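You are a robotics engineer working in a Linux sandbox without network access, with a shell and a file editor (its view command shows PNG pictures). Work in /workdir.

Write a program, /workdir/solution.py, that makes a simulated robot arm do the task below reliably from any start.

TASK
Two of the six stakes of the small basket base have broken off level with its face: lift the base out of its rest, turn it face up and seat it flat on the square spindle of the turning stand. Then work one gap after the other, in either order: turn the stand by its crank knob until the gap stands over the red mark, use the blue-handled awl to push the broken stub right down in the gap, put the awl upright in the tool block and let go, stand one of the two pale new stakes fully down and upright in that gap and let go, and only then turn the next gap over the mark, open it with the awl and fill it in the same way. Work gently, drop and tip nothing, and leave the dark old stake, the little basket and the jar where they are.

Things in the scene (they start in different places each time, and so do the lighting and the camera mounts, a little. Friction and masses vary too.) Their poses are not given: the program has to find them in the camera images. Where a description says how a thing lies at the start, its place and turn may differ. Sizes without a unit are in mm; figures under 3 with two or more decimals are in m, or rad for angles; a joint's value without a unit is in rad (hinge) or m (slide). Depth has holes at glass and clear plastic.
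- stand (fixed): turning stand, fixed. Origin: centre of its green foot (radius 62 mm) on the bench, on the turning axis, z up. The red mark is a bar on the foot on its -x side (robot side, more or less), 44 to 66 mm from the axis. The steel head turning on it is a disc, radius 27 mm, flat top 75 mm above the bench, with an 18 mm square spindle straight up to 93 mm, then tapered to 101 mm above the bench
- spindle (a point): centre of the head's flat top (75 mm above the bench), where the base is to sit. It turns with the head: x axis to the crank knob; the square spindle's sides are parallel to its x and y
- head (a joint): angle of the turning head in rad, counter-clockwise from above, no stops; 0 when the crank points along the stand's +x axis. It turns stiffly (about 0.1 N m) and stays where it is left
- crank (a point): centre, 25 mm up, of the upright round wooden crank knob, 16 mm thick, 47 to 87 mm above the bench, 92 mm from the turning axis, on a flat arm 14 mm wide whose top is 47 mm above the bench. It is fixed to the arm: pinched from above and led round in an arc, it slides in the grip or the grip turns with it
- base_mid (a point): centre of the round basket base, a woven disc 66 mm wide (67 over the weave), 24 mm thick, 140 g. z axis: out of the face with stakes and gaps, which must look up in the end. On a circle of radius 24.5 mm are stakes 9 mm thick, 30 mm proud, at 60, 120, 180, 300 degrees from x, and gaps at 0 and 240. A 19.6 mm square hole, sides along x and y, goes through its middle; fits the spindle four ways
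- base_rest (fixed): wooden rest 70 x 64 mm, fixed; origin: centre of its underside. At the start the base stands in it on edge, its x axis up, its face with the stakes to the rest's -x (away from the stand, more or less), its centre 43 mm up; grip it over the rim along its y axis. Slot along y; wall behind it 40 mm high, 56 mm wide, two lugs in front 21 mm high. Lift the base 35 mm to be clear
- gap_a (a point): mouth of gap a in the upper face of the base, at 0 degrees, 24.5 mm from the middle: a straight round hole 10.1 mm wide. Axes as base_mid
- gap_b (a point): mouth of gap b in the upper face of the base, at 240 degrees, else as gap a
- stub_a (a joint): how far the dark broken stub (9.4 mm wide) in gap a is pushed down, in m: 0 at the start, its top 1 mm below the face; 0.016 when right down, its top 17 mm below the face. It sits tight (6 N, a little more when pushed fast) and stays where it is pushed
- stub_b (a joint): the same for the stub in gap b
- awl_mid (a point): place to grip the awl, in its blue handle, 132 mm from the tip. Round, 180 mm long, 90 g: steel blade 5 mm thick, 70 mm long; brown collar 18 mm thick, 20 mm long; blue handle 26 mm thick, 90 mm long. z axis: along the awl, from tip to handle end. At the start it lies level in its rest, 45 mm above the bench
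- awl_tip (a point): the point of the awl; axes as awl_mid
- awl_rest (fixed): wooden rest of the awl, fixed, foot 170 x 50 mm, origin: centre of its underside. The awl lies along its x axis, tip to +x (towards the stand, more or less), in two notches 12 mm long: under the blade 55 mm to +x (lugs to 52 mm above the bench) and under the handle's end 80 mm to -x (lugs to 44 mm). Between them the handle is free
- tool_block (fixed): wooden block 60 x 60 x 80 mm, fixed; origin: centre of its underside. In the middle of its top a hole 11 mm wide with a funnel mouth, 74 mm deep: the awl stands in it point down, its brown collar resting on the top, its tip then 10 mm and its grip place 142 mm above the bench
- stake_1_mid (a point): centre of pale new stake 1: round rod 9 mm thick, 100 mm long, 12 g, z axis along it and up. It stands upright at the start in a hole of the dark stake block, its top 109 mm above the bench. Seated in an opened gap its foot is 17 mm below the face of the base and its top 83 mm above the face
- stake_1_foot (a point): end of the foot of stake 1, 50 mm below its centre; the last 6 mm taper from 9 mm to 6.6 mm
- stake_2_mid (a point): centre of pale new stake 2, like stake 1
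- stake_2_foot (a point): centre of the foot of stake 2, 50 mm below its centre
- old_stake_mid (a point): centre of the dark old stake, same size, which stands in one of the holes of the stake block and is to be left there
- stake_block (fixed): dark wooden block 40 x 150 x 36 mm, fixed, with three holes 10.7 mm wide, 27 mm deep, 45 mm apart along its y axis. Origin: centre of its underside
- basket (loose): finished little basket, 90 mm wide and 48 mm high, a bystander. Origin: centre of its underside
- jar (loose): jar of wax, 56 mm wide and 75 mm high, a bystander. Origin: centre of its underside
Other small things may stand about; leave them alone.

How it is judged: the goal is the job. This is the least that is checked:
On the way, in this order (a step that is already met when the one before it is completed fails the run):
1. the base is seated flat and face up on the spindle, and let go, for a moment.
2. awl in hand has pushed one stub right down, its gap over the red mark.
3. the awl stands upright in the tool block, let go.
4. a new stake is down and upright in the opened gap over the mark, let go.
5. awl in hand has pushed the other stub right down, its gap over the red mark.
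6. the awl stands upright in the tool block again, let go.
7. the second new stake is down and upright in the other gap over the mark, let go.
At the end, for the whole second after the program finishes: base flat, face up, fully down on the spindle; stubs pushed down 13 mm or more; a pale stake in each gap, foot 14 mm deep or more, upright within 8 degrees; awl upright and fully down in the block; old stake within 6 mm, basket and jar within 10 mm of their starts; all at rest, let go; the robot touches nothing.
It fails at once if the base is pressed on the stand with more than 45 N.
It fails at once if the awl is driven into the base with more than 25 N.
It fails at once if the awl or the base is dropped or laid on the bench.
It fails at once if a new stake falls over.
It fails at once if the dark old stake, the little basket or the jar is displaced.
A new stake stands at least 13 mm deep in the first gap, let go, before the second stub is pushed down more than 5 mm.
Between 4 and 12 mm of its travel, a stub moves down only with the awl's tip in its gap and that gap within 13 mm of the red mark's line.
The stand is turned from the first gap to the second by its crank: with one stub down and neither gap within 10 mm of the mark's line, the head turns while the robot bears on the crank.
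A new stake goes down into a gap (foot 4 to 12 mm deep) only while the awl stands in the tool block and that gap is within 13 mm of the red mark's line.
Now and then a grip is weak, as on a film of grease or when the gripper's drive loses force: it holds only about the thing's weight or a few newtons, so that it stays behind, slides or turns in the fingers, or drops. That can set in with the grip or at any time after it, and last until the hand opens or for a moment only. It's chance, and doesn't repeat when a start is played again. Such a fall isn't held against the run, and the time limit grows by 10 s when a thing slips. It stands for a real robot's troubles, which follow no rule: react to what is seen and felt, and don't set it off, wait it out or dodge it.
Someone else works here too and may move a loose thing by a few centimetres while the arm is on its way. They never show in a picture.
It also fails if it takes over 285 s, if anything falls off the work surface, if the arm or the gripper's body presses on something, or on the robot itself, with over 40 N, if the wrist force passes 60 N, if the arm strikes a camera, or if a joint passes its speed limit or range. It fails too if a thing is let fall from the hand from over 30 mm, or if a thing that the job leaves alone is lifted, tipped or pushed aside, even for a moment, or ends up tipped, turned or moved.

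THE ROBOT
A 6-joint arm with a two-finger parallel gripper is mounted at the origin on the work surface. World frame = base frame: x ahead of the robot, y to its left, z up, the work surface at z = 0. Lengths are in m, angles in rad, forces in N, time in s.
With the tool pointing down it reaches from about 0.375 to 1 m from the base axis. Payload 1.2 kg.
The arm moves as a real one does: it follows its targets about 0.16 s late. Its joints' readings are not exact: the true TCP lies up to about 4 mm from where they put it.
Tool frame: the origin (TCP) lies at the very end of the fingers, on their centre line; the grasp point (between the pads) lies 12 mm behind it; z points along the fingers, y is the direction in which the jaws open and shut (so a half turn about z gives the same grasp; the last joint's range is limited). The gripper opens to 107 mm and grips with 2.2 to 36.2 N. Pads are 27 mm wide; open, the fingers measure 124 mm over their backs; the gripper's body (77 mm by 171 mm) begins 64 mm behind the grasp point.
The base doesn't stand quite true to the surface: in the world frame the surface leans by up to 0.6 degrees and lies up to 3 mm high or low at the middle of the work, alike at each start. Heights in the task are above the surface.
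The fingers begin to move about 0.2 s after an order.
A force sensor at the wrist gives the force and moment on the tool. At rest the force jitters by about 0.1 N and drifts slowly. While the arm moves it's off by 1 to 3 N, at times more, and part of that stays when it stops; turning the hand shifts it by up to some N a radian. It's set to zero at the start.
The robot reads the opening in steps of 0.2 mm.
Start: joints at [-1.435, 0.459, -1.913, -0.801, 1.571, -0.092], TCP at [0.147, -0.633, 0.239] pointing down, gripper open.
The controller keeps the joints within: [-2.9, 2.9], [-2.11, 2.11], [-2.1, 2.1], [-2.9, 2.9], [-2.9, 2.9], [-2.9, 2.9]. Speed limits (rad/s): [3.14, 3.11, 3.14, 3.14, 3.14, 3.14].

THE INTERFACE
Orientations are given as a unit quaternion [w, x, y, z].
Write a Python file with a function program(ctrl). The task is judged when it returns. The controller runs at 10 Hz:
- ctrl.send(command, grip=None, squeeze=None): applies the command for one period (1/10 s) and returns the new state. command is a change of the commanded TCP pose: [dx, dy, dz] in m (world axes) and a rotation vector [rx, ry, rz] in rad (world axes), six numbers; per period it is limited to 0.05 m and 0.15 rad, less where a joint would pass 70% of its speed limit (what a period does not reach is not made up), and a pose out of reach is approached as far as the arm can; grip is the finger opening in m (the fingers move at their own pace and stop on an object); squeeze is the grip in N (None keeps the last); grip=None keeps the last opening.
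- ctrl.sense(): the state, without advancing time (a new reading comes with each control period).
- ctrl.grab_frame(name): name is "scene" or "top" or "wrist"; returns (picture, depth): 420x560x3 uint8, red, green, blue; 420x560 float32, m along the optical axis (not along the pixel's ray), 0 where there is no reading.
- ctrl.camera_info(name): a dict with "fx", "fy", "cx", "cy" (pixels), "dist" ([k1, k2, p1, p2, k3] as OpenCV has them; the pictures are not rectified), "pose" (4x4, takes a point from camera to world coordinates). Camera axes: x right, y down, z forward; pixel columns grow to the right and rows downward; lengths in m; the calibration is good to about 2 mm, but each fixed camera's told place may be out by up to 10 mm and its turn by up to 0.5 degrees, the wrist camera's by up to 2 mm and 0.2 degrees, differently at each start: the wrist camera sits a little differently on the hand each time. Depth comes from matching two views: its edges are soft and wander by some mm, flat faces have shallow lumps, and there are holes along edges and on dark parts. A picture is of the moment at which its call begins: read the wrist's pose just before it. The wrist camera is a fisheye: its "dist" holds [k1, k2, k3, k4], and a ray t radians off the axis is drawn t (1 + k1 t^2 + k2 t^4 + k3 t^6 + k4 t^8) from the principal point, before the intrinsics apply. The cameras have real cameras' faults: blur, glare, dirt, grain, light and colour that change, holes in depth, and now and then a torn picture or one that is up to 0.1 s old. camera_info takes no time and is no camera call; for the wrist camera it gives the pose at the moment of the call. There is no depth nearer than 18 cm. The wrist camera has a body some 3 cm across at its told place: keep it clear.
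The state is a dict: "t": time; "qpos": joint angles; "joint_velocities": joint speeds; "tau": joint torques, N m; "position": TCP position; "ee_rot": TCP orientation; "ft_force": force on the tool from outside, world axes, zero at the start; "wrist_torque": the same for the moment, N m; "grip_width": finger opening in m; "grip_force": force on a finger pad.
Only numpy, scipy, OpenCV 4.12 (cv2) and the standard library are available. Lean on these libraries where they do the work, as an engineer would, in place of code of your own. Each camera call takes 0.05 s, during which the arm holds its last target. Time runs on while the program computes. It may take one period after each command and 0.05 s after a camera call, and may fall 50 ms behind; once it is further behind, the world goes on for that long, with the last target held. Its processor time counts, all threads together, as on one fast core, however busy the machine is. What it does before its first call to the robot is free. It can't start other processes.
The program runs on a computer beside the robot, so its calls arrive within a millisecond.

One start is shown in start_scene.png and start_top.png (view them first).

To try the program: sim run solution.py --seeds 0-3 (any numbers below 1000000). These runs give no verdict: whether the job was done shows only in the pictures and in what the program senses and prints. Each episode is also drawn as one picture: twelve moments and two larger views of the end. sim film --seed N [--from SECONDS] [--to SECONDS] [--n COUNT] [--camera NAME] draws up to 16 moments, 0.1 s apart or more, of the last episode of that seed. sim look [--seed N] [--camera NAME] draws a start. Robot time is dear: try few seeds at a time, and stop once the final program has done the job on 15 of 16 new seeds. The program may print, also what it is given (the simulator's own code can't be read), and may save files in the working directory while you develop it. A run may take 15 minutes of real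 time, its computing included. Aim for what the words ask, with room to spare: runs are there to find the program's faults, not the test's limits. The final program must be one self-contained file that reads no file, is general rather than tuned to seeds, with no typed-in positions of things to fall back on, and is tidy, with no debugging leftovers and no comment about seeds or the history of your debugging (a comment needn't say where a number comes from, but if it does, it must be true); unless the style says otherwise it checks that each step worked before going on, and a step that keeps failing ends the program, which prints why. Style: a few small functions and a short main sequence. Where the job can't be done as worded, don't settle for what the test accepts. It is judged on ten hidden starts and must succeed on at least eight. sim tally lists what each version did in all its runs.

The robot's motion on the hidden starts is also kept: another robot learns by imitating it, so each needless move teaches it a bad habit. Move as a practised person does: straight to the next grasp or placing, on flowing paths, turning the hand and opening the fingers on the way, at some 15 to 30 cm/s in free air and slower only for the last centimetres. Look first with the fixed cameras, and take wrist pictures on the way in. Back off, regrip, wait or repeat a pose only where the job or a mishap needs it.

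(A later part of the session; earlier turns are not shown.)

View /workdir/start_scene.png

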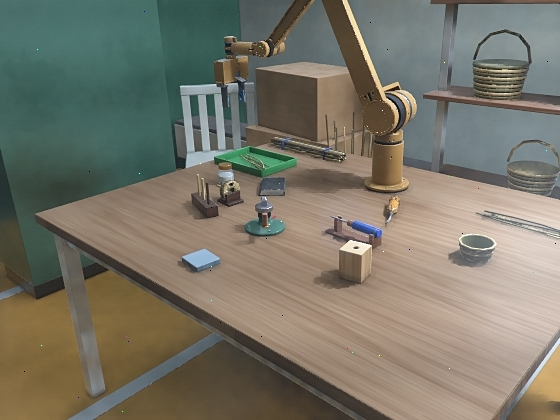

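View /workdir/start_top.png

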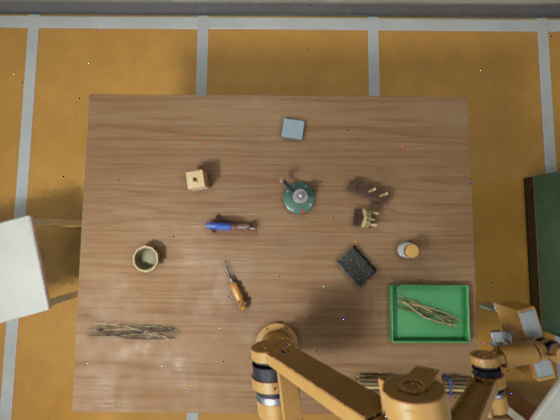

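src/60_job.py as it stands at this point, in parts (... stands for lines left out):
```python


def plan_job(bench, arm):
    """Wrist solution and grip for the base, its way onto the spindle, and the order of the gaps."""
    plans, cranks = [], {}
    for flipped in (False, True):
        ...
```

```bash
cd /workdir/src; python3 - <<'E'
s=open('00_head.py').read()
s=s.replace('''    """A step that cannot be completed."""
''','''    """Something that ends the job."""


class Mishap(Failure):
    """Something after which the step can be tried again."""
''')
s=s.replace('''def inverse(T):''','''def headed(T, angle):
    """The pose T turned about its own z axis to a heading."""
    return T @ turn(2, angle - heading(T))


def inverse(T):''')
open('00_head.py','w').write(s)
s=open('10_survey.py').read()
a=s.index('def steady_frame');b=s.index('def bench_maps')
s=s[:a]+'''def steady_frame(ctrl, camera):
    """Camera data, picture and depth: the median of three frames, which rids them of tears and grain."""
    first = ctrl.grab_frame(camera)
    info = ctrl.camera_info(camera)
    frames = zip(first, ctrl.grab_frame(camera), ctrl.grab_frame(camera))
    return info, *[np.maximum(np.minimum(a, b), np.minimum(np.maximum(a, b), c)).astype(np.float32) for a, b, c in frames]


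'''+s[b:]
s=s.replace('''    info = ctrl.camera_info("top")
    picture, depth = steady''','''    info, picture, depth = steady''')
s=s.replace('''        posts.append([*MAP_ORIGIN + (np.array(centre) + 0.5) * CELL, radius * CELL + 5 * MM, top + 3 * MM])''','''        leeway = 15 * MM if top > 0.04 else 5 * MM  # the taller things are loose and may be moved
        posts.append([*MAP_ORIGIN + (np.array(centre) + 0.5) * CELL, radius * CELL + leeway, top + 3 * MM])''')
open('10_survey.py','w').write(s)

s=open('30_vision.py').read()
s=s.replace('"picture info tool opening plane"','"picture depth info tool opening plane edginess"')
a=s.index('STAND = joined');b=s.index('def hand_shape')
s=s[:a]+'''def bulk(shape):
    """A shape that only hides things."""
    return Shape(shape.planes, shape.edges[:0])


STAND = joined(rod(62, 0, 10, use="t"), rod(20, 10, 64, use=""), rod(27, 64, 75, use="t"),
               box(-9, 9, -9, 9, 75, 93, use="s", pitch=2), box(-9, 9, -9, 9, 93, 101, taper=0.55, use="ts", pitch=2),
               box(20, 92, -7, 7, 41, 47, use="t"), rod(8, 47, 87, 92, use="ts"))
BASE_REST = joined(box(-35, 35, -32, 32, 0, 10), box(13, 23, -28, 28, 10, 40))
BLOCK = joined(box(-30, 30, -30, 30, 0, 80, use="ts"), marking(rod(7, 0, 80, use="t")))
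RACK = box(-20, 20, -75, 75, 0, 36, pitch=4)

# The things that are handled come in two parts, and the picture has to bear out both.
BASE_PARTS = [joined(solid(polygon(34.2, 12), -12, 12, use="bt"), marking(box(-9.8, 9.8, -9.8, 9.8, 0, 12, use="t", pitch=2)),
                     *[marking(rod(5.05, 0, 12, *on_circle(a), use="t")) for a in (0, 240)]),
              joined(*[rod(4.5, 12, 42, *on_circle(a), use="ts", pitch=2) for a in (60, 120, 180, 300)])]
AWL_PARTS = [joined(rod(2.5, 6, 70, use="s", pitch=2), rod(13, 90, 180, use="s")),
             joined(rod(9, 70, 90, use="bs"), rod(13, 90, 180, use="bt"))]
STAKE_PARTS = [rod(4.5, 6, 100, use="ts", pitch=2),
               moved(rod(4.5, -6, 0, taper=0.73, use="ts", pitch=1.5), turn(0, np.pi))]
BASE, STAKE = joined(*BASE_PARTS), joined(*STAKE_PARTS)


@functools.cache
'''+s[b:]
s=s.replace("hand_shape(view.opening)","hand_shape(round(view.opening, 3))")
a=s.index('def rough_offset');b=s.index('    every = max')
s=s[:a]+'''def edginess(picture):
    """Strength of the picture's edges, levelling off at 1, times the cosine and sine of twice their direction."""
    image = cv2.GaussianBlur(picture, (0, 0), 1.0)
    gx, gy = (cv2.Sobel(image, -1, *order, scale=1 / 8) for order in ((1, 0), (0, 1)))
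    xx, xy, yy = (cv2.transform(a * b, np.ones((1, 3))) for a, b in ((gx, gx), (gx, gy), (gy, gy)))
    size = np.sqrt(xx + yy) + 1e-3
    return [cv2.GaussianBlur(m / (size * (size + 10)), (0, 0), 0.8) for m in (xx - yy, 2 * xy)]


def rough_offset(view, at, normals, motion, reach):
    """The change of the parameters, within reach, that lays the edge points on the most edges."""
'''+s[b:]
s=s.replace("zip(maps, weights)","zip(view.edginess, weights)")
s=s.replace("def fit(view, shapes, poses_of, spread, reach=None):","def fit(view, shapes, poses_of, spread, reach):")
s=s.replace("if stage in (0, 3) or (stage == 1 and reach is not None):","if stage in (0, 1, 3):").replace("x += 0 if reach is None else rough_offset","x += rough_offset")
open('30_vision.py','w').write(s)
E
sed -i 's/^import copy/import copy\nimport functools/' 00_head.py
mv 20_plan.py 45_plan.py
cat > 35_bench.py <<'E'

# ---------------------------------------------------------------- what stands where

FACE = 99 * MM  # height of the seated base's face
GAP_RADIUS, GAP_DEPTH, CRANK_RADIUS = 24.5 * MM, 17 * MM, 92 * MM
GAP_ANGLES = (0.0, 240 * DEG)
STAKE_FOOT = 9 * MM  # height of a stake's foot in the stake block
SEATED = shift(z=FACE - 12 * MM)
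BASE_IN_REST = shift(z=43 * MM) @ turn(1, -np.pi / 2)
AWL_IN_REST = shift(x=132 * MM, z=45 * MM) @ turn(1, -np.pi / 2)
AWL_IN_BLOCK = shift(z=10 * MM)

# body: balls that fill it; width: between the pads; gone: the opening below which it has left the hand;
# hold: how far up its z axis it is gripped.  The origin of an awl or a stake is its lower end.
Kind = namedtuple("Kind", "name parts body width gone opening squeeze hold")
BASE_KIND = Kind("base", BASE_PARTS, balls([-15, 15], [-15, 15], [2, 28], 15), 0.066, 0.058, 0.09, 30, 0.0)
AWL_KIND = Kind("awl", AWL_PARTS, np.vstack([balls([0], [0], [4, 22, 40, 58], 4), balls([0], [0], range(83, 170, 21), 13)]),
                0.026, 0.012, 0.044, 26, 0.126)
STAKE_KIND = Kind("new stake", STAKE_PARTS, balls([0], [0], range(5, 96, 15), 5), 0.009, 0.004, 0.026, 12, 0.084)

# The fixed things as upright posts in their own frames: x, y, radius, top.
POSTS = {
    "stand": [(0, 0, 62, 14), (0, 0, 27, 75), (0, 0, 12, 101)],
    "crank": [(45, 0, 9, 47), (62, 0, 9, 47), (78, 0, 9, 47), (92, 0, 9, 87)],
    "seated": [(0, 0, 34, 99), (0, 0, 29, 129)],
    "base_rest": [(0, 0, 46, 10), (0, 0, 34, 40)],
    "awl_rest": [(x, 0, 30, 8) for x in (-20, 25, 70, 110)] + [(97, 0, 13, 52), (-38, -13, 7, 44), (-38, 13, 7, 44)],
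    "block": [(x, y, 21, 80) for x in (-15, 15) for y in (-15, 15)],
    "rack": [(0, y, 27, 36) for y in (-56, -19, 19, 56)],
    "old_stake": [(0, 0, 5, 109)],
}


class Thing:
    """A thing that is handled.  `where` is rest, rack, block, stand, hand, bench or lost."""

    def __init__(self, kind, where, slot=None):
        self.kind, self.where = kind, where
        self.slot = slot  # a stake's y in the stake block, or the angle of its gap
        self.pose = None  # in the tool frame while in the hand; in the world when on the bench or lost

    def body_at(self, T):
        return np.c_[apply(T, self.kind.body[:, :3]), self.kind.body[:, 3]]


class Bench:
    """What is known of the things' poses."""

    def __init__(self, poses, mark, pale, others):
        self.head, self.awl_rest, self.rack = poses["head"], poses["awl"], poses["rack"]
        self.base_rest, self.block = poses["base"], poses["block"]
        self.seated = None  # pose of the seated base, with its origin on the bench
        self.mark, self.old_slot, self.others = mark, -sum(pale), np.array(others).reshape(-1, 4)
        self.base, self.awl = Thing(BASE_KIND, "rest"), Thing(AWL_KIND, "rest")
        self.stakes = [Thing(STAKE_KIND, "rack", y) for y in pale]
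        self.registered = False  # whether the top camera's offset has been taken out

    def register(self, offset):
        if not self.registered:
            move = shift(offset[0], offset[1])
            self.head, self.awl_rest, self.rack, self.block = (move @ T for T in (self.head, self.awl_rest, self.rack, self.block))
            self.others[:, :2] += offset[:2]
        self.registered = True

    def turn_head(self, angle):
        self.head, self.seated = self.head @ turn(2, angle), self.seated @ turn(2, angle)

    def mouth(self, gap):
        return headed(self.seated @ turn(2, gap) @ shift(GAP_RADIUS, 0, FACE), 0)

    def off_mark(self, gap):
        return wrap(self.mark - heading(self.seated) - gap)

    def stakes_in(self, where):
        return [stake for stake in self.stakes if stake.where == where]

    def pose_of(self, thing):
        if thing.where == "rest":
            return self.base_rest @ BASE_IN_REST if thing is self.base else self.awl_rest @ AWL_IN_REST
        if thing.where == "stand":
            return self.seated @ SEATED if thing is self.base else self.mouth(thing.slot) @ shift(z=-GAP_DEPTH)
        if thing.where == "rack":
            return headed(self.rack @ shift(0, thing.slot, STAKE_FOOT), 0)
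        return headed(self.block @ AWL_IN_BLOCK, 0) if thing.where == "block" else thing.pose

    def posts(self, *without):
        """Everything on the bench as posts, without some fixed things (by name) or handled things."""
        fixed = {"stand": self.head, "crank": self.head, "seated": self.seated, "base_rest": self.base_rest, "block": self.block,
                 "awl_rest": self.awl_rest, "rack": self.rack, "old_stake": self.rack @ shift(y=self.old_slot)}
        rows = [self.others]
        for name, T in fixed.items():
            if T is not None and name not in without:
                table = np.array(POSTS[name]) * MM
                rows.append(np.c_[apply(T, table[:, :3] * [1, 1, 0])[:, :2], table[:, 2:]])
        for thing in [self.awl, *self.stakes] + [self.base] * (self.seated is None):
            if thing.where not in ("hand", "lost") and thing not in without:
                T = self.pose_of(thing)
                x, y, z, radius = thing.body_at(T)[-1 if T[2, 2] > 0.99 and thing is not self.base else 0:].T
                rows.append(np.c_[x, y, radius, z + radius])
        return np.vstack(rows)

E
cat > 40_see.py <<'E'

# ---------------------------------------------------------------- finding each thing from close by

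def cloud(info, depth, step):
    """World points and their pixels (u, v), for every step-th pixel that has a depth."""
    v, u = (k * step for k in np.nonzero((depth[::step, ::step] > 0) & (depth[::step, ::step] < 0.5)))
    return apply(info["pose"], rays(info, np.c_[u, v]) * depth[v, u, None]), u, v


def bench_plane(info, depth):
    """(a, b, c) of the bench's surface z = a x + b y + c, from the wrist camera's depth."""
    points = cloud(info, depth, 8)[0] if ((depth > 0) & (depth < 0.5)).mean() > 0.01 else np.zeros((0, 3))
    points = points[abs(points[:, 2]) < 0.02]
    if len(points) < 30:
        raise Mishap("the wrist camera does not show the bench")
    terms, misfit = np.c_[points[:, :2], np.ones(len(points))], points[:, 2] - np.median(points[:, 2])
    for band in np.array([6, 3, 2, 2]) * MM:
        flat = abs(misfit) < band
        plane = np.linalg.lstsq(terms[flat], points[flat, 2], rcond=None)[0]
        misfit = points[:, 2] - terms @ plane
    return plane


def on_bench(view, T):
    """The pose T standing on the bench as this view sees it."""
    a, b, c = view.plane
    x, y, _ = place(T)
    return shift(x, y, a * x + b * y + c) @ turn(1, -a) @ turn(0, b) @ turn(2, heading(T))


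def demand(support, least, name):
    if support < least:
        raise Mishap(f"the wrist camera does not show the {name} where it should be")


def see_base_in_rest(view, bench):
    def poses(x):
        T = nudged(on_bench(view, bench.base_rest), x[:4])
        return [T] + [T @ BASE_IN_REST @ shift(0, x[4], x[5]) @ turn(2, x[6]) @ turn(1, x[7]) @ turn(0, x[8])] * 2

    x, support = fit(view, [BASE_REST, *BASE_PARTS], poses, [0.02, 0.02, 5e-4, 0.2, 1e-3, 5e-4, 0.03, 0.01, 0.01],
                     [0.026, 0.026, 0, 0.14, 0, 0, 0, 0, 0])
    demand(support[1:].mean(), 0.42, "base")
    bench.register(x[:2])
    bench.base_rest, base, _ = poses(x)
    return base


def see_awl_in_rest(view, bench):
    def poses(x):
        return [nudged(on_bench(view, bench.awl_rest), x) @ AWL_IN_REST] * 2

    x, support = fit(view, AWL_PARTS, poses, [0.02, 0.02, 4e-4, 0.2], [0.02, 0.02, 0, 0.1])
    demand(support.mean(), 0.35, "awl")
    return poses(x)[0]


def see_awl_in_block(view, bench):
    def poses(x):
        T = nudged(on_bench(view, bench.block), x[:4])
        return [T] + [nudged(headed(T, 0) @ shift(z=0.08), [x[4], x[5], 0, 0, x[6], x[7]]) @ shift(z=-0.07)] * 2

    x, support = fit(view, [BLOCK, *AWL_PARTS], poses, [0.01, 0.01, 4e-4, 0.1, 2e-3, 2e-3, 0.01, 0.01],
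                     [0.012, 0.012, 0, 0.06, 0, 0, 0, 0])
    demand(support[1:].mean(), 0.35, "awl")
    bench.block, awl, _ = poses(x)
    return awl


def brightness(view, T):
    """Brightness of the picture along the upper part of a stake."""
    u, v = project(view.info, apply(T, np.linspace(0.04, 0.08, 9)[:, None] * UP)).round().astype(int).T
    return np.median(view.picture[v.clip(0, view.picture.shape[0] - 1), u.clip(0, view.picture.shape[1] - 1), :2])


def see_stake_in_rack(view, bench, stake):
    slots = [stake.slot, bench.old_slot] + [other.slot for other in bench.stakes_in("rack") if other is not stake]

    def poses(x):
        T = nudged(on_bench(view, bench.rack), x[:4])
        stakes = [headed(T @ shift(0, y, STAKE_FOOT), 0) for y in slots]
        return [T, nudged(stakes[0], [0, 0, 0, 0, x[4], x[5]]), *stakes[1:]]

    x, support = fit(view, [RACK] + [STAKE] * len(slots), poses, [0.02, 0.02, 4e-4, 0.2, 0.008, 0.008], [0.02, 0.02, 0, 0.09, 0, 0])
    demand(support[1], 0.3, "new stake")
    bench.rack, pose, old = poses(x)[:3]
    if support[2] > 0.3 and brightness(view, pose) < 0.6 * brightness(view, old):
        stake.slot, bench.old_slot = bench.old_slot, stake.slot
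        raise Mishap("the stake in view is the dark one")
    return pose


def see_block(view, bench, hiding):
    def poses(x):
        return [nudged(on_bench(view, bench.block), x), np.eye(4)]

    x, support = fit(view, [BLOCK, hiding], poses, [0.02, 0.02, 4e-4, 0.2], [0.02, 0.02, 0, 0.12])
    demand(support[0], 0.3, "tool block")
    bench.block = poses(x)[0]


def see_stand(view, bench, hiding=bulk(joined(rod(1, -2, -1)))):
    """Update the poses of the head and of the base, which has a little play on the spindle."""
    shapes, play = [STAND, hiding], np.eye(4)
    if bench.seated is not None:
        stakes = [bulk(moved(STAKE, turn(2, s.slot) @ shift(GAP_RADIUS, 0, FACE - GAP_DEPTH))) for s in bench.stakes_in("stand")]
        shapes.append(joined(moved(BASE, SEATED), *stakes))
        play = turn(2, heading(bench.seated) - heading(bench.head))

    def poses(x):
        T = nudged(on_bench(view, bench.head), x[:4])
        return [T, np.eye(4), nudged(T @ play, [x[4], x[5], 0, x[6]])][:len(shapes)]

    x, support = fit(view, shapes, poses, [0.01, 0.01, 4e-4, 0.1, 3e-4, 3e-4, 0.04], [0.017, 0.017, 0, 0.2, 0, 0, 0])
    demand(support[0], 0.2, "stand")
    bench.head = poses(x)[0]
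    if bench.seated is not None:
        bench.seated = poses(x)[2]
    return support[-1]


def see_held(view, thing):
    """Pose in the tool frame of a held thing, which may have slid or turned between the pads."""
    pivot = shift(z=-12 * MM)
    across = np.cross([0, 1, 0], thing.pose[:3, 2])

    def trial(tip, spread, reach):
        def gripped(x):
            turned = pivot @ turn(1, tip + x[3]) @ turn(0, x[4]) @ turn(2, x[5]) @ inverse(pivot)
            return turned @ shift(*x[0] * across + [0, x[1], 0]) @ thing.pose @ shift(z=x[2])

        x, support = fit(view, thing.kind.parts, lambda x: [view.tool @ gripped(x)] * 2, spread, reach)
        return support.mean(), support.min(), gripped(x)

    support, weakest, pose = trial(0.0, [5e-4, 1.5e-3, 7e-4, 0.012, 0.005, 0.005], [0, 0.003, 0, 0, 0, 0])
    if weakest < 0.5:
        for tip in np.array([0, 1, -1, 2, -2, 3, -3, 4, -4]) * 0.16:
            other = trial(tip, [0.004, 1.5e-3, 0.01, 0.08, 0.005, 0.01], [0.012, 0, 0.026, 0.09, 0, 0])
            if other[0] - 0.08 - 0.15 * abs(tip) > support:
                support, pose = other[0] - 0.08 - 0.15 * abs(tip), other[2]
    demand(support, 0.25, thing.kind.name)
    return pose


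# ---------------------------------------------------------------- finding a thing that has fallen

def lying_poses(kind):
    """The ways in which a kind of thing comes to rest on the bench, centred over the origin."""
    if kind is BASE_KIND:
        spins = turn(2, np.arange(12) * 30 * DEG)
        on_edge = shift(0.004, 0, 33 * MM) @ turn(1, -np.pi / 2) @ spins
        face_down = shift(z=0.033) @ turn(1, np.pi + 44 * DEG) @ turn(2, -30 * DEG)
        return [shift(z=12 * MM), face_down, *on_edge]
    return [shift(z=kind.width / 2) @ turn(1, -np.pi / 2) @ shift(z=-0.135 if kind is AWL_KIND else -0.05)]


def fit_loose(view, kind, T, reach):
    """(support, pose) of a thing that lies about where T has it; the fit turns it about its middle."""
    middle = shift(*apply(T, kind.body[:, :3]).mean(0))

    def poses(x):
        return [nudged(middle, x) @ inverse(middle) @ T] * 2

    x, support = fit(view, kind.parts, poses, [0.02, 0.02, 1e-3, 0.2, 0.04, 0.04], [reach, reach, 0, 0.2, 0, 0])
    return support.mean(), poses(x)[0]


def see_loose(view, thing):
    """Pose of a thing on the bench; a stake may lie the other way round than it seemed from afar."""
    guesses = [thing.pose] + [thing.pose @ shift(z=0.1) @ turn(0, np.pi)] * (thing.kind is STAKE_KIND)
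    support, pose = max((fit_loose(view, thing.kind, T, 0.015) for T in guesses), key=lambda found: found[0])
    demand(support, 0.35, thing.kind.name)
    return pose


def heaps(view, bench, kind):
    """Point sets of the thing's colour that stand out from the bench and belong to nothing known."""
    points, u, v = cloud(view.info, view.depth, 2)
    height = points[:, 2] - points[:, :2] @ view.plane[:2] - view.plane[2]
    red, green, blue = view.picture[v, u].T + 1
    tint = blue / red if kind is AWL_KIND else green / red
    odd = (height > 3 * MM) & (height < 0.12) & (tint > np.median(tint) * (2.0 if kind is AWL_KIND else 1.04))
    x, y, radius, top = bench.posts().T
    known = (np.hypot(points[odd, :1] - x, points[odd, 1:2] - y) < radius) & (height[odd, None] < top + 3 * MM)
    odd[odd] = ~known.any(1) | (kind is AWL_KIND)
    mask = np.zeros(view.depth.shape, np.uint8)
    mask[v[odd], u[odd]] = 1
    count, labels = cv2.connectedComponents(cv2.dilate(mask, np.ones((7, 7))))
    sets = [points[odd & (labels[v, u] == label)] for label in range(1, count)]
    return [found for found in sets if len(found) >= 15 and 0.035 < np.linalg.norm(np.ptp(found, axis=0)) < 0.16]


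def see_fallen(view, bench, thing):
    """Pose of a lost thing if it lies in this view, else None."""
    kind, found = thing.kind, [(0.45, None)]
    nearest = sorted(heaps(view, bench, kind), key=lambda points: np.linalg.norm((points.mean(0) - place(thing.pose))[:2]))
    for points in nearest[:2 if kind is BASE_KIND else 5]:
        long_way = np.linalg.svd((points - points.mean(0))[:, :2], full_matrices=False)[2][0]
        spot = on_bench(view, shift(*points.mean(0)) @ turn(2, np.arctan2(long_way[1], long_way[0])))
        for k, lying in enumerate(lying_poses(kind)):
            turns = np.arange(0, 360, 20 if k < 2 else 90) if kind is BASE_KIND else np.array([0, 180])
            found += [fit_loose(view, kind, spot @ turn(2, angle) @ lying, 0.016) for angle in turns * DEG]
    return max(found, key=lambda trial: trial[0])[1]

E
cat > 45_plan.py <<'E'

# ---------------------------------------------------------------- choosing grasps

YAWS = np.arange(-180, 180, 15) * DEG
BARRED, FLIP_COST = 1e3, 6.0
KNOB_GRIP, KNOB_OPENING = 76 * MM, 34 * MM
STAND_OFF = 65 * MM  # how far back along the fingers a grasp is looked at


def crowding(gap, wanted):
    return np.where(gap > 0.15 * wanted, 8 * np.maximum(1 - gap / wanted, 0) ** 2, BARRED)


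def strain(poses, flipped, posts, opening=None, finger_posts=None):
    """Cost and joint angles of each row of TCP poses: nearness to the joints' limits and to things."""
    T, q, fourth = solve(stance_of(poses, flipped))
    room = np.minimum(joint_room(q), abs(np.sin(q[..., 4])) - 0.3).min(-1)
    cost = np.where(room > 0.03, (np.maximum(0.2 - room, 0) / 0.12) ** 2, BARRED)
    cost[(abs(np.diff(q[..., 5], axis=-1)) > 2).any(-1)] = BARRED
    ok = cost < BARRED
    if ok.any():
        cost[ok] += crowding(arm_gap(posts, T[ok], fourth[ok]).min(-1), 28 * MM)
        if opening is not None:
            cost[ok] += crowding(gap_to(finger_posts, T[ok], finger_balls(opening), floor=False).min(-1), 10 * MM)
    return cost, q


def travel(q_from, q_to):
    return 0.5 * np.linalg.norm((q_to - q_from)[..., 3:], axis=-1)


def cheapest_chain(q_now, stops):
    """(cost, grip, option at the first stop).  A stop is (cost, joints), both indexed [grip, option]."""
    total, q_next = stops[-1][0], stops[-1][1][:, None, :, 0]
    for cost, q in stops[-2::-1]:
        total, q_next = cost + (total[:, None] + travel(q[:, :, None, -1], q_next)).min(2), q[:, None, :, 0]
    total = total + travel(q_now, q_next[:, 0])
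    return total.min(), *np.unravel_index(total.argmin(), total.shape)


def above(T, *heights):
    return np.stack([shift(z=h) @ T for h in heights], -3)


def backed(T, *distances):
    return np.stack([T @ shift(z=-d) for d in distances], -3)


def finger_tips(T, opening):
    """Heights of the fingertips' corners."""
    return apply(T, np.c_[tuple(grid([-0.0135, 0.0135], [-opening / 2 - 0.008, opening / 2 + 0.008], [0]))])[..., 2]


def pick_strain(bench, thing, grips, flipped):
    """Cost and joint angles of taking a thing with each of some grips, given in its own frame."""
    picks = bench.pose_of(thing) @ grips
    sunk = np.maximum(MM - finger_tips(picks, thing.kind.opening).min(-1), 0)
    picks = shift(z=sunk) @ picks
    poses = np.concatenate([backed(picks, STAND_OFF, 0.03, 0), above(picks, 0.07)], -3)
    holder = "base_rest" if thing is bench.base and thing.where == "rest" else None
    cost, q = strain(poses, flipped, bench.posts(), thing.kind.opening, bench.posts(thing, holder))
    return cost + BARRED * (sunk > 18 * MM) + (picks[..., 2, 1] / 0.35) ** 2 * (4 if thing.where == "bench" else 1), q


def base_options(bench, flipped, q_now):
    """Cheapest (cost, grip in the base's frame) for each of the four ways onto the spindle."""
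    in_rest = bench.base.where == "rest"
    spins, leans, sides = grid([0] if in_rest else np.arange(12) * 30 * DEG,
                               (np.arange(25, 81, 5) if in_rest else np.arange(0, 91, 15)) * DEG, [0, 1])
    grips = grasp(spins + sides * np.pi, leans * (2 * sides - 1))
    cost, q = pick_strain(bench, bench.base, grips, flipped)
    cost += 0.5 * travel(q_now, q[:, 0]) + ((leans - 45 * DEG) / (30 * DEG)) ** 2 + sides
    options = []
    for way in range(4):
        seat = bench.head @ turn(2, way * np.pi / 2) @ SEATED @ grips
        poses = np.concatenate([above(seat, 0.05, 0), backed(seat, STAND_OFF)], 1)
        more, q_seat = strain(poses, flipped, bench.posts(bench.base), BASE_KIND.opening, bench.posts(bench.base, "stand"))
        total = cost + more + travel(q[:, -1], q_seat[:, 0])
        options.append((total.min(), grips[total.argmin()]))
    return options


def crank_arc(head, sweep, yaw, follow, pitch, share):
    """TCP poses at shares of a sweep of the crank, the hand turning by `follow` of the sweep."""
    knob = place(head @ turn(2, sweep * share) @ shift(CRANK_RADIUS, 0, KNOB_GRIP))
    return shift(*np.moveaxis(knob, -1, 0)) @ grasp(*np.broadcast_arrays(yaw + follow * sweep * share, pitch))


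def crank_option(bench, gap, flipped, q_now=None):
    """Cheapest (cost, (sweep, yaw, follow, pitch)) that brings a gap over the mark."""
    short = bench.off_mark(gap)
    sweeps = [short] + [short - 2 * np.pi * np.sign(short)] * int(abs(short) > 110 * DEG)
    sweep, yaw, follow, pitch = (a[:, None] for a in grid(sweeps, YAWS[::2], [0, 0.5, 1], np.arange(-45, 31, 15) * DEG))
    share = np.array([0, 0, 0.2, 0.4, 0.6, 0.8, 1, 1])
    poses = shift(z=np.array([0.045, 0, 0, 0, 0, 0, 0, 0.045])) @ crank_arc(bench.head, sweep, yaw, follow, pitch, share)
    posts = bench.posts("crank", *bench.stakes_in("stand"))
    cost, q = strain(poses, flipped, posts, KNOB_OPENING, posts)
    for stake in bench.stakes_in("stand"):  # it goes round with the head: turn the hand back instead
        centre, ok = shift(*place(bench.head)), cost < BARRED
        T = centre @ turn(2, -sweep[ok] * share) @ inverse(centre) @ poses[ok]
        post = [[*place(bench.mouth(stake.slot))[:2], 5 * MM, 182 * MM]]
        cost[ok] += crowding(gap_to(post, T, np.vstack([HAND, finger_balls(KNOB_OPENING)])).min(-1), 28 * MM)
    slanting = np.sin(yaw + (follow - 1) * sweep * share - heading(bench.head)) ** 2  # pads that drag, not push
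    cost += 0.5 * slanting.mean(1) + (0.6 * abs(sweep) + (pitch / (45 * DEG)) ** 2)[:, 0]
    cost += 0.3 * abs(q[:, 0, 5]) if q_now is None else travel(q_now, q[:, 0])
    best = cost.argmin()
    return cost[best], (sweep[best, 0], yaw[best, 0], follow[best, 0], pitch[best, 0])


def hidden_cost(bench, gap, yaws):
    """Cost, per yaw of the hand, of having stakes between the wrist camera and a gap."""
    cost, filled = 0.0, [stake.slot for stake in bench.stakes_in("stand")]
    for angle in [60 * DEG, 120 * DEG, 180 * DEG, 300 * DEG] + filled:
        dx, dy, _ = place(bench.mouth(angle) - bench.mouth(gap))
        off = wrap(yaws + 8 * DEG - np.arctan2(dy, dx)) * np.hypot(dx, dy)
        tall, close = angle in filled, np.hypot(dx, dy) < 0.03
        cost = cost + np.exp(-(off / (0.016 if tall else 0.009)) ** 2) * (4 if tall else 1.5 if close else 0.3)
    return cost


def rod_option(bench, things, gap, flipped, q_now):
    """Cheapest (cost, (thing, grip in its frame)) for taking the awl, or one of the stakes, to a gap."""
    kind, standing = things[0].kind, things[0].where in ("rack", "block")
    pitches = (np.arange(-45, 1, 7.5) if standing else np.arange(-75, -34, 5)) * DEG
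    spins = YAWS if standing else np.arange(-40, 41, 10) * DEG
    posts = bench.posts(*things)
    upright = shift(z=kind.hold) @ grasp(*np.meshgrid(YAWS, pitches))
    cost, q = strain(above(bench.mouth(gap) @ upright, 0.045, -GAP_DEPTH, 0.045), flipped, posts, kind.opening, posts)
    easiest = 0 if standing else -50 * DEG
    stops = [(cost + hidden_cost(bench, gap, YAWS) + ((pitches[:, None] - easiest) / (25 * DEG)) ** 2, q)]
    if kind is AWL_KIND:
        stops.append(strain(above(headed(bench.block @ AWL_IN_BLOCK, 0) @ upright, 0.1, 0), flipped, posts))
    grips, options = shift(z=kind.hold) @ grasp(*np.meshgrid(spins, pitches)), []
    for thing in things:
        total, pitch, spin = cheapest_chain(q_now, [pick_strain(bench, thing, grips, flipped)] + stops)
        options.append((total, (thing, grips[pitch, spin])))
    return min(options, key=lambda option: option[0])


def either_wrist(flipped, option):
    """(cost, flipped, choice) from option(flipped); the wrist is turned over only where that is needed."""
    cost, choice = option(flipped)
    if cost > FLIP_COST + 4:
        other_cost, other = option(not flipped)
        if other_cost + FLIP_COST < cost:
            return other_cost + FLIP_COST, not flipped, other
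    return cost, flipped, choice


def cranking_cost(bench, way, order, flipped):
    """Cost of both turns of the crank, with the base seated a given way."""
    future, total = copy.deepcopy(bench), 0.0
    future.seated = future.head @ turn(2, way * np.pi / 2)
    for gap, stake in zip(order, future.stakes):
        cost, flipped, (sweep, *_) = either_wrist(flipped, lambda wrist: crank_option(future, gap, wrist))
        reach = np.hypot(*place(bench.head)[:2]) - 0.64  # beyond this the plain wrist solution has the more room
        total += cost + 20 * max(reach if flipped else -reach, 0)
        future.turn_head(sweep)
        future.awl.where, stake.where, stake.slot = "block", "stand", gap
    return total


def plan_base(bench, stance, flipped_now):
    """Wrist solution and grip for the base, its way onto the spindle, and the order of the gaps."""
    starts = [(cost + 1.5 * (flipped != flipped_now), flipped, grip, way) for flipped in (False, True)
              for way, (cost, grip) in enumerate(base_options(bench, flipped, solve(stance_of(stance, flipped))[1]))]
    plans = [(cost + cranking_cost(bench, way, order, flipped), flipped, grip, way, order)
             for cost, flipped, grip, way in sorted(starts, key=lambda start: start[0])[:5] if cost < BARRED
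             for order in (GAP_ANGLES, GAP_ANGLES[::-1])]
    if not plans:
        raise Failure("no grasp of the base is within reach and clear of other things")
    return min(plans, key=lambda plan: plan[0])[1:]

E
python3 - <<'E'
s=open('00_head.py').read()
a=s.index('def gap_to');b=s.index('def arm_gap')
s=s[:a]+'''def gap_to(posts, T, body, floor=True):
    """Least distance from balls carried by T to posts (x, y, radius, top) and to the bench."""
    p = apply(T, body[:, :3]).astype(np.float32)
    least = p[..., 2] if floor else np.ones_like(p[..., 2])
    low, high = p.reshape(-1, 3).min(0, initial=9) - 0.08, p.reshape(-1, 3).max(0, initial=-9) + 0.08
    for x, y, radius, top in np.asarray(posts, np.float32):
        if top > low[2] and low[0] - radius < x < high[0] + radius and low[1] - radius < y < high[1] + radius:
            aside, over = np.sqrt((p[..., 0] - x) ** 2 + (p[..., 1] - y) ** 2) - radius, p[..., 2] - top
            apart = np.sqrt(np.maximum(aside, 0) ** 2 + np.maximum(over, 0) ** 2) + np.minimum(np.maximum(aside, over), 0)
            least = np.minimum(least, apart)
    return (least - body[:, 3]).min(-1)


'''+s[b:]
open('00_head.py','w').write(s)
E
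cat > 50_arm.py <<'E'

# ---------------------------------------------------------------- moving and feeling

FAST, NEAR, FINE, CREEP = 0.28, 0.13, 0.07, 0.012  # m/s
TURN_RATE, JOINT_RATE = 1.3, 1.7                   # rad/s
SMOOTHING = 4                                      # periods over which starts, stops and corners are rounded

# depth: how far a thing went in; touch: the depth since which it has met resistance; firm: it came to a stop.
Feel = namedtuple("Feel", "depth touch firm")


def rotation_between(T_from, T_to):
    return Rotation.from_matrix(T_to[..., :3, :3] @ np.swapaxes(T_from[..., :3, :3], -1, -2)).as_rotvec()


def smoothed(times, rows):
    """Rows of a timed path at each control period, with rounded start, corners and stop."""
    count = int(np.ceil(times[-1] / PERIOD))
    ticks = np.arange(2 - SMOOTHING, count + SMOOTHING) * times[-1] / count
    return np.column_stack([np.convolve(np.interp(ticks, times, column), np.ones(SMOOTHING) / SMOOTHING, "valid")
                            for column in rows.T])


class Arm:
    """The robot, with its commanded TCP pose, the wrist solution it is in, and what it holds."""

    def __init__(self, ctrl):
        self.ctrl, self.state = ctrl, ctrl.sense()
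        self.target, self.flipped = self.pose(), bool(self.state["qpos"][4] < 0)
        self.mount = inverse(self.pose()) @ ctrl.camera_info("wrist")["pose"]
        self.forces = deque([self.state["ft_force"]], 5)
        self.held = None
        self.way_out = []  # poses by which the next journey leaves the present place

    def pose(self):
        T = shift(*self.state["position"])
        T[:3, :3] = Rotation.from_quat(self.state["ee_rot"], scalar_first=True).as_matrix()
        return T

    def step(self, T=None, **grip):
        T = self.target if T is None else T
        self.state = self.ctrl.send(np.r_[place(T) - place(self.target), rotation_between(self.target, T)], **grip)
        self.target = T
        self.forces.append(self.state["ft_force"])
        if self.held and self.state["grip_width"] < self.held.kind.gone:
            thing, self.held = self.held, None
            thing.where, thing.pose = "lost", self.pose() @ thing.pose
            self.way_out = [shift(z=0.04) @ self.target]
            raise Mishap(f"the {thing.kind.name} slipped out of the fingers")

    def follow(self, stances, speeds, opening=None):
        """Flow through stances; speeds[i] is the speed on the way to stances[i]."""
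        stances = np.vstack([stance_of(self.target, self.flipped), stances])
        fine = np.arange(0, len(stances) - 0.99, 0.125)
        stances = np.column_stack([np.interp(fine, np.arange(len(stances)), column) for column in stances.T])
        T, q, _ = solve(stances)
        if joint_room(q).min() < 0.003:
            raise Mishap("a move is out of the arm's reach")
        times = np.max([np.linalg.norm(np.diff(place(T), axis=0), axis=1) / np.repeat(speeds, 8),
                        np.linalg.norm(rotation_between(T[:-1], T[1:]), axis=1) / TURN_RATE,
                        abs(np.diff(q, axis=0)).max(1) / JOINT_RATE], 0)
        T, q, _ = solve(smoothed(np.r_[0, np.cumsum(times + 1e-6)], stances))
        for k in range(len(T)):
            self.flipped = bool(q[k, 4] < 0)
            self.step(T[k], grip=opening if k >= min(9, len(T) // 2) else None)

    def move(self, *poses, speed=NEAR):
        self.follow(stance_of(np.array(poses), self.flipped), [speed] * len(poses))

    def journey(self, goal, posts, flipped=None, opening=None):
        """Go by the way out to a goal, on the flattest arc that keeps hand and load clear of the posts."""
        first = stance_of(np.array([self.target, *self.way_out]), self.flipped)
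        if joint_room(solve(first)[1]).min() < 0.003:
            first = first[:1]
        share = np.linspace(0, 1, 17)[1:, None]
        line = first[-1] + share * (stance_of(goal, self.flipped if flipped is None else flipped) - first[-1])
        rise, out = grid([0, 0.025, 0.05, 0.09, 0.14], [0, 0.04, -0.04, 0.09, -0.09, 0.15, -0.15])
        bulge = np.zeros((len(rise), len(share), 6))
        bulge[..., :2] = out[:, None, None] * unit(line[:, :2]) * np.sin(np.pi * share)
        bulge[..., 2] = rise[:, None] * abs(np.sin(np.pi * share[:, 0])) ** 0.6
        T, q, fourth = solve(line + bulge)
        load = [finger_balls(self.state["grip_width"]), self.held.body_at(self.held.pose) if self.held else
                finger_balls(opening or self.state["grip_width"])]
        gap = np.minimum(arm_gap(posts, T, fourth), gap_to(posts, T, np.vstack(load)))
        wanted = np.minimum(0.03, 0.008 + 0.12 * np.minimum(share, 1 - share)[:, 0])
        cost = rise + abs(out) + 8 * np.maximum(wanted - gap, 0).sum(1) + BARRED * (joint_room(q).min(1) < 0.02)
        self.way_out = []
        self.follow(np.vstack([first[1:], (line + bulge)[cost.argmin()]]), [NEAR] * (len(first) - 1) + [FAST] * len(share), opening)

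    def look(self):
        for _ in range(6):
            self.step()
            if np.linalg.norm(place(self.target) - self.state["position"]) < 1.2 * MM:
                break
        info, picture, depth = steady_frame(self.ctrl, "wrist")
        return View(picture, depth, info, info["pose"] @ inverse(self.mount), self.state["grip_width"],
                    bench_plane(info, depth), edginess(picture))

    def fingers(self, opening, squeeze=None, T=None):
        """Move the fingers and wait until they stand."""
        for k in range(15):
            before, now = self.state["grip_width"], self.step(T, grip=opening, squeeze=squeeze) or self.state["grip_width"]
            if abs(now - opening) < 2 * MM or (k >= 2 and abs(now - before) < 0.5 * MM):
                break

    def pinch(self, width, squeeze, name):
        """Close on something, anew if the grip feels weak."""
        for _ in range(3):
            self.fingers(0.0, squeeze)
            if abs(self.state["grip_width"] - width) < 3.5 * MM and self.state["grip_force"] > 0.6 * squeeze:
                return
            self.fingers(width + 0.012)
        raise Mishap(f"the fingers get no firm hold of the {name}")

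    def let_go(self, opening):
        """Take the load off the arm and open the fingers."""
        self.held = None
        self.step(self.pose(), grip=opening)
        self.fingers(opening)

    def press(self, mouth, axis, bottom, limit, spare):
        """Sink along -axis, yielding sideways, until the force reaches a limit or the depth passes bottom + spare.

        Depth counts from the TCP position `mouth`.  The hand creeps at the mouth and near the bottom.
        """
        zero, touch, firm = np.median(self.forces, 0), None, 0
        for _ in range(90):
            force = self.state["ft_force"] - zero
            push, depth, aim = force @ axis, (mouth - self.state["position"]) @ axis, (mouth - place(self.target)) @ axis
            touch = None if push < 1.5 else depth if touch is None else touch
            firm = firm + 1 if push > 0.85 * limit else 0
            if firm >= 2 or depth > bottom + spare:
                break
            free = max(-aim - 2 * MM, min(aim - 2 * MM, bottom - 2 * MM - aim), 0) * (touch is None)
            speed = min(CREEP + 4 * free, NEAR) * np.clip(2 - 2 * push / limit, -0.5, 1.0) * (1.3 if touch is not None else 1)
            aside = force - push * axis
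            give = unit(aside) * np.clip((np.linalg.norm(aside) - 1.5) * 0.08 * MM, 0, 0.6 * MM)
            self.step(shift(*give - axis * speed * PERIOD) @ self.target)
        return Feel(depth, touch, firm >= 2)

E
sed -i 's/^from collections import namedtuple/from collections import deque, namedtuple/' 00_head.py
cat > 60_job.py <<'E'

# ---------------------------------------------------------------- taking, finding again, putting in

# A place to put a thing in.  mouths(): the thing's possible poses as it enters; see(view, hiding): look at the
# place; cost: per mouth; height: of the look, above the mouth; bottom: depth when home; force: to press with.
Socket = namedtuple("Socket", "mouths see cost height bottom force")
MISS_OFFSETS = np.array([[0, 0], [0, 0], [2, 0], [-2, 0], [0, 2], [0, -2]]) * MM  # towards the camera, and across


def reachable(choice, what):
    if choice[0] >= BARRED:
        raise Failure(f"no grasp of the {what} is within reach and clear of other things")
    return choice[1:]


def see_thing(view, bench, thing):
    if thing.where == "bench":
        return see_loose(view, thing)
    if thing.where == "rack":
        return see_stake_in_rack(view, bench, thing)
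    if thing.where == "block":
        return see_awl_in_block(view, bench)
    return (see_base_in_rest if thing is bench.base else see_awl_in_rest)(view, bench)


def take(arm, bench, thing, grip, flipped):
    """Go to a thing, look, and close on it with a grip given in its own frame."""
    kind, expected = thing.kind, bench.pose_of(thing)
    arm.journey(expected @ grip @ shift(z=-STAND_OFF - 0.012 * (thing.where == "block")), bench.posts(), flipped, kind.opening)
    view = arm.look()
    thing.home = thing.where
    try:
        pose = see_thing(view, bench, thing)
    except Unseen:
        thing.where, thing.pose, thing.home = "lost", expected, None
        raise
    if np.linalg.norm(rotation_between(expected, pose)) > 25 * DEG and thing.where == "bench":
        thing.pose = pose
        raise Mishap(f"the {kind.name} lies otherwise than it seemed")
    pick = pose @ grip
    sunk = place(on_bench(view, pick))[2] - finger_tips(pick, kind.opening).min()
    pick = shift(z=max(sunk + 4 * MM, 0)) @ pick
    arm.move(pick @ shift(z=-0.04), pick)
    if sunk > 0:  # a low thing on the bench: feel for the bench with the fingertips
        arm.press(place(pick), UP, 4 * MM, 3, 5 * MM)
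        arm.step(shift(z=0.7 * MM) @ arm.pose())
    arm.way_out = [arm.target @ shift(z=-STAND_OFF)]
    arm.pinch(kind.width, kind.squeeze, kind.name)
    lift = {"block": 0.1, "rest": 0.06 if thing is bench.base else 0.04}.get(thing.where, 0.055)
    arm.way_out = [shift(*on_bench(view, pick)[:3, 2] * lift) @ arm.target]
    arm.held, thing.where, thing.pose, thing.taken_at = thing, "hand", inverse(arm.pose()) @ pose, place(pose)


def look_over(arm, bench, spot):
    """A view of a spot of the bench from high above, or None if there is no way to get one."""
    yaw, pitch, height = grid(YAWS[::2], np.array([-30, -15, 0, 15]) * DEG, [0.17, 0.24])
    hand = grasp(yaw, pitch)
    sight = (hand @ arm.mount)[:, :3, 2] * [1, 1, 0]
    poses = shift(*(spot * [1, 1, 0] - place(hand @ arm.mount) * [1, 1, 0] - 0.2 * sight + height[:, None] * UP).T) @ hand
    cost, q = strain(poses[:, None], arm.flipped, bench.posts(), 0.09, bench.posts())
    cost += travel(arm.state["qpos"], q[:, 0]) + 10 * height + pitch ** 2
    if cost.min() < BARRED:
        arm.journey(poses[cost.argmin()], bench.posts(), opening=0.09)
        return arm.look()


def find_again(arm, bench, thing):
    """Find out where a lost thing has got to: still in its holder, or somewhere on the bench."""
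    if thing.where != "lost":
        return
    if thing.home and np.linalg.norm((place(thing.pose) - thing.taken_at)[:2]) < 0.03:
        thing.where, thing.pose = thing.home, thing.last_pose
        return
    for dx, dy in ((0, 0), (0.15, 0), (0, 0.2), (-0.15, 0), (0, -0.2)):
        view = look_over(arm, bench, place(thing.pose) + [dx, dy, 0])
        pose = view and see_fallen(view, bench, thing)
        if pose is not None:
            thing.where, thing.pose = "bench", pose
            return
    raise Failure(f"the {thing.kind.name} has fallen and cannot be found")


def hover_poses(arm, socket, tools):
    """Where to look from: a rod's end is seen against its hole; the base must not hide the stand."""
    mouths = tools @ arm.held.pose
    sight = place(tools @ arm.mount) - place(mouths)
    if arm.held.kind is BASE_KIND:
        aside = -0.06 * unit(tools[:, :3, 2] * [1, 1, 0]) * (tools[:, 2, :1] > 0.05)
    else:
        aside = sight * [1, 1, 0] * socket.height / np.maximum(sight[:, 2:], np.linalg.norm(sight[:, :2], axis=1)[:, None])
    return shift(*(aside + UP * socket.height).T) @ tools


def line_up(arm, bench, socket):
    """Bring the held thing over a socket and look at both; returns the TCP pose at the mouth, and its axis."""
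    thing = arm.held
    for _ in range(4):
        tools = socket.mouths() @ inverse(thing.pose)
        hovers, posts = hover_poses(arm, socket, tools), bench.posts()
        poses = np.concatenate([hovers[:, None], above(tools, -socket.bottom)], 1)
        cost, q = strain(poses, arm.flipped, posts, thing.kind.opening, bench.posts("stand"))
        q_now = solve(stance_of((arm.way_out or [arm.target])[-1], arm.flipped))[1]
        cost += socket.cost(np.arctan2(tools[:, 1, 0], tools[:, 0, 0])) + travel(q_now, q[:, 0])
        best = cost.argmin()
        if cost[best] >= BARRED:
            raise Failure(f"the {thing.kind.name} cannot be put in the way it sits in the hand")
        arm.journey(hovers[best], posts)
        view = arm.look()
        thing.pose = see_held(view, thing)
        socket.see(view, bulk(moved(joined(*thing.kind.parts), view.tool @ thing.pose)))
        mouth = socket.mouths()[best]
        tool = mouth @ inverse(thing.pose)
        if np.linalg.norm(rotation_between(tools[best], tool)) < 8 * DEG and np.linalg.norm(place(tool - tools[best])) < 0.016:
            break
        arm.way_out = [shift(z=0.015) @ arm.target]
    return tool, mouth


def put_in(arm, bench, socket):
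    """Lower the held thing into a socket, anew if it lands on the rim; returns what was felt and the pose it went in at."""
    thing = arm.held
    for offset in MISS_OFFSETS:
        tool, mouth = line_up(arm, bench, socket)
        axis, towards = mouth[:3, 2], unit(tool[:3, 0] * [1, 1, 0])
        tool = shift(*offset[0] * towards + offset[1] * np.cross(UP, towards)) @ tool
        arm.move(*[shift(*axis * socket.height * share) @ tool for share in (0.85, 0.5)], speed=FINE)
        feel = arm.press(place(tool), axis, socket.bottom, socket.force, 7 * MM)
        arm.way_out = [shift(*axis * (socket.height + 0.005)) @ tool]
        stop = feel.depth if feel.firm or feel.touch is None else feel.touch
        travelled = feel.touch is not None and feel.depth - feel.touch > socket.bottom - 4 * MM
        if stop > socket.bottom - 5.5 * MM or (travelled and thing.kind is AWL_KIND):
            return feel, mouth
        if thing.kind is not BASE_KIND:  # the touch tells how far the rod really sticks out
            thing.pose = thing.pose @ shift(z=feel.depth if feel.depth < 0.008 or not feel.firm else feel.depth - socket.bottom)
    raise Failure(f"the {thing.kind.name} does not go in")


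def release(arm, where):
    thing = arm.held
    arm.let_go(thing.kind.opening)
    thing.where, arm.way_out = where, [arm.target @ shift(z=-STAND_OFF - 0.012 * (where == "block"))]


# ---------------------------------------------------------------- the steps of the job

def seat_base(arm, bench):
    """Seat the base on the spindle; returns the order in which to work the gaps."""
    if not arm.held:
        find_again(arm, bench, bench.base)
        flipped, grip, *bench.plan = plan_base(bench, arm.target, arm.flipped)
        take(arm, bench, bench.base, grip, flipped)
    way, order = bench.plan
    ways = np.arange(4)
    spindle = Socket(lambda: bench.head @ turn(2, ways * np.pi / 2) @ SEATED @ shift(z=0.026),
                     lambda view, hiding: see_stand(view, bench, hiding), lambda yaws: 20.0 * (ways != way), 0.02, 0.026, 10)
    _, mouth = put_in(arm, bench, spindle)
    bench.seated = headed(bench.head, heading(mouth))
    release(arm, "stand")
    return order


def turn_to_mark(arm, bench, gap):
    """Lead the crank round until a gap stands over the red mark."""
    if abs(bench.off_mark(gap)) < 5 * DEG:
        return
    flipped, (sweep, yaw, follow, pitch) = reachable(
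        either_wrist(arm.flipped, lambda wrist: crank_option(bench, gap, wrist, arm.state["qpos"])), "crank")
    arm.journey(shift(z=0.045) @ crank_arc(bench.head, sweep, yaw, follow, pitch, 0.0), bench.posts(), flipped, KNOB_OPENING)
    see_stand(arm.look(), bench)
    sweep += wrap(bench.off_mark(gap) - sweep)
    shares = smoothed(np.array([0, abs(sweep) * CRANK_RADIUS / 0.11 + 1e-6]), np.array([[0.0], [1.0]]))[:, 0]
    arc = crank_arc(bench.head, sweep, yaw, follow, pitch, np.r_[0, shares, 1])
    arm.move(shift(z=0.03) @ arc[0], arc[0])
    arm.way_out = [shift(z=0.045) @ arm.target]
    arm.pinch(0.016, 7, "crank knob")
    zero, give, start = np.median(arm.forces, 0), 0.0, heading(bench.head)
    for T in arc[1:]:
        outward = unit(place(T - bench.head) * [1, 1, 0])
        give = np.clip(give + 0.06 * MM * (arm.state["ft_force"] - zero) @ outward, -6 * MM, 6 * MM)
        arm.step(shift(*give * outward) @ T)
        if arm.state["grip_width"] < 0.011:
            break
    slipped = arm.state["grip_width"] < 0.011
    x, y, _ = place(arm.pose() @ shift(z=-0.012) - bench.head)
    bench.turn_head(np.arctan2(y, x) - start - 0.25 * np.sign(sweep) if slipped else sweep)
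    arm.fingers(KNOB_OPENING)
    arm.way_out = [shift(z=0.045) @ arm.target]
    if slipped:
        raise Mishap("the crank knob slipped out of the fingers")


def take_rod(arm, bench, things, gap):
    flipped, (thing, grip) = reachable(
        either_wrist(arm.flipped, lambda wrist: rod_option(bench, things, gap, wrist, arm.state["qpos"])), things[0].kind.name)
    take(arm, bench, thing, grip, flipped)


def gap_socket(bench, gap, force):
    def see(view, hiding):
        demand(see_stand(view, bench, hiding), 0.4, "seated base")
        if abs(bench.off_mark(gap)) > 20 * DEG:
            raise Failure("the gap does not stand over the red mark")

    return Socket(lambda: bench.mouth(gap) @ turn(2, YAWS), see, lambda yaws: hidden_cost(bench, gap, yaws), 0.04, GAP_DEPTH, force)


def open_gap(arm, bench, gap):
    """Push the stub right down with the awl, and stand the awl in the tool block."""
    if not arm.held:
        find_again(arm, bench, bench.awl)
        take_rod(arm, bench, [bench.awl], gap)
    if gap not in bench.opened and put_in(arm, bench, gap_socket(bench, gap, 12))[0].firm:
        bench.opened.append(gap)
    block = Socket(lambda: headed(bench.block, 0) @ shift(z=0.08) @ turn(2, YAWS),
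                   lambda view, hiding: see_block(view, bench, hiding), lambda yaws: 0.0, 0.025, 0.07, 5)
    put_in(arm, bench, block)
    release(arm, "block")
    if gap not in bench.opened:
        raise Mishap("the awl slid in the fingers before the stub was down")


def fill_gap(arm, bench, gap):
    """Stand a new stake in the opened gap."""
    if not arm.held:
        for stake in bench.stakes:
            find_again(arm, bench, stake)
        take_rod(arm, bench, bench.stakes_in("bench") or bench.stakes_in("rack"), gap)
    put_in(arm, bench, gap_socket(bench, gap, 4))
    arm.held.slot = gap
    release(arm, "stand")


def attempt(step, *arguments):
    for _ in range(5):
        try:
            return step(*arguments)
        except Mishap as mishap:
            reason = mishap
            print(f"{step.__name__}: {reason}")
    raise Failure(f"{step.__name__} keeps failing: {reason}")


def program(ctrl):
    try:
        arm, bench = Arm(ctrl), Bench(*survey(ctrl))
        for gap in attempt(seat_base, arm, bench):
            attempt(turn_to_mark, arm, bench, gap)
            attempt(open_gap, arm, bench, gap)
            attempt(fill_gap, arm, bench, gap)
        arm.move(*arm.way_out)
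        print("Both gaps are filled.")
    except Failure as failure:
        print("Stopped:", failure)
E
python3 - <<'E'
def sub(f,*pairs):
    s=open(f).read()
    for a,b in zip(pairs[::2],pairs[1::2]):
        assert a in s,(f,a); s=s.replace(a,b)
    open(f,'w').write(s)
sub('00_head.py','''tried again."""
''','''tried again."""


class Unseen(Mishap):
    """A thing is not in the picture where it was expected."""
''')
sub('40_see.py','raise Mishap(f"the wrist camera does not show the {name}','raise Unseen(f"the wrist camera does not show the {name}')
sub('35_bench.py','''on the bench or lost
''','''on the bench or lost
        self.home = None  # where it was last taken from, and its pose there
''','''        self.registered = False''','''        self.way, self.order, self.opened = 0, GAP_ANGLES, []  # way onto the spindle; gaps to work, gaps opened
        self.registered = False''')
sub('60_job.py','''    thing.home = thing.where
''','','''    arm.held, thing.where, thing.pose, thing.taken_at = thing, "hand", inverse(arm.pose()) @ pose, place(pose)''',
'''    arm.held, thing.home = thing, (thing.where, pose)
    thing.where, thing.pose = "hand", inverse(arm.pose()) @ pose''',
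'''(place(thing.pose) - thing.taken_at)[:2]) < 0.03:
        thing.where, thing.pose = thing.home, thing.last_pose''','''place(thing.pose - thing.home[1])[:2]) < 0.03:
        thing.where, thing.pose = thing.home''',
'*bench.plan =','bench.way, bench.order =','''    way, order = bench.plan
''','','(ways != way)','(ways != bench.way)','''    return order
''','','''spindle; returns the order in which to work the gaps."""''','spindle."""','''        for gap in attempt(seat_base, arm, bench):''','''        attempt(seat_base, arm, bench)
        for gap in bench.order:''')
sub('50_arm.py','''    def fingers(self, opening, squeeze=None, T=None):''','''    def fingers(self, opening, squeeze=None):''','''            before, now = self.state["grip_width"], self.step(T, grip=opening, squeeze=squeeze) or self.state["grip_width"]
''','''            before = self.state["grip_width"]
            self.step(grip=opening, squeeze=squeeze)
            now = self.state["grip_width"]
''')
E
cd ..; cat > dev/t_plan.py <<'E'
from lib import *
L=pickle.load(open('data/layouts.pkl','rb'))
T0=solve(np.array([.147,-.633,.238,0,0,.092]))[0]
for s,l in enumerate(L):
    b=Bench(*copy.deepcopy(l)); t=time.process_time()
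    try: fl,g,way,order=plan_base(b,T0,False)
    except Failure as e: print(s,e); continue
    out=['%.2fs'%(time.process_time()-t),'r=%.2f'%np.hypot(*place(b.head)[:2]),'FN'[not fl],'lean %d %s'%(np.degrees(np.arccos(-g[2,2])),'AB'[int(g[2,0]>0)]),'%.1f'%base_options(b,fl,solve(stance_of(T0,fl))[1])[way][0]]
    b.seated=b.head@turn(2,way*np.pi/2); b.base.where='stand'; tm=0
    for gap in order:
        qn=np.array([0,0,0,2.5,-1.57,0]) if fl else np.array([0,0,0,-.8,1.57,0]); t=time.process_time()
        c,fl,o=either_wrist(fl,lambda w:crank_option(b,gap,w,qn)); b.turn_head(o[0]); out.append('| %s %.1f(%d,%d)'%('FN'[not fl],c,o[0]/DEG,o[3]/DEG))
        c,fl,o=either_wrist(fl,lambda w:rod_option(b,[b.awl],gap,w,qn)); b.awl.where='block'; out.append('%s %.1f(%d)'%('FN'[not fl],c,np.degrees(np.arccos(-o[1][2,2]))))
        c,fl,o=either_wrist(fl,lambda w:rod_option(b,b.stakes_in('rack'),gap,w,qn)); o[0].where='stand';o[0].slot=gap; out.append('%s %.1f(%d)'%('FN'[not fl],c,np.degrees(np.arccos(-o[1][2,2]))))
        tm+=time.process_time()-t
    print(s,*out,'%.2f'%(tm/6))
E
cat > dev/t_survey.py <<'E'
from lib import *
class C:
    def __init__(s,d): s.d=d; s.i=0
    def camera_info(s,n): return s.d[n][0][0]
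    def grab_frame(s,n): s.i+=1; return s.d[n][s.i%3][1:]
L=[]
for f in [f'data/s{s}.pkl' for s in range(12)]+sorted(glob.glob('data/start_*.pkl')):
    d=pickle.load(open(f,'rb'))
    try: r=survey(C(d))
    except Failure as e: print(f,e); continue
    L.append(r)
pickle.dump(L,open('data/layouts.pkl','wb'))
E
sim run dev/p0.py --seeds 12-39 >/dev/null; export OMP_NUM_THREADS=1; python3 dev/t_survey.py; python3 dev/t_plan.py
```

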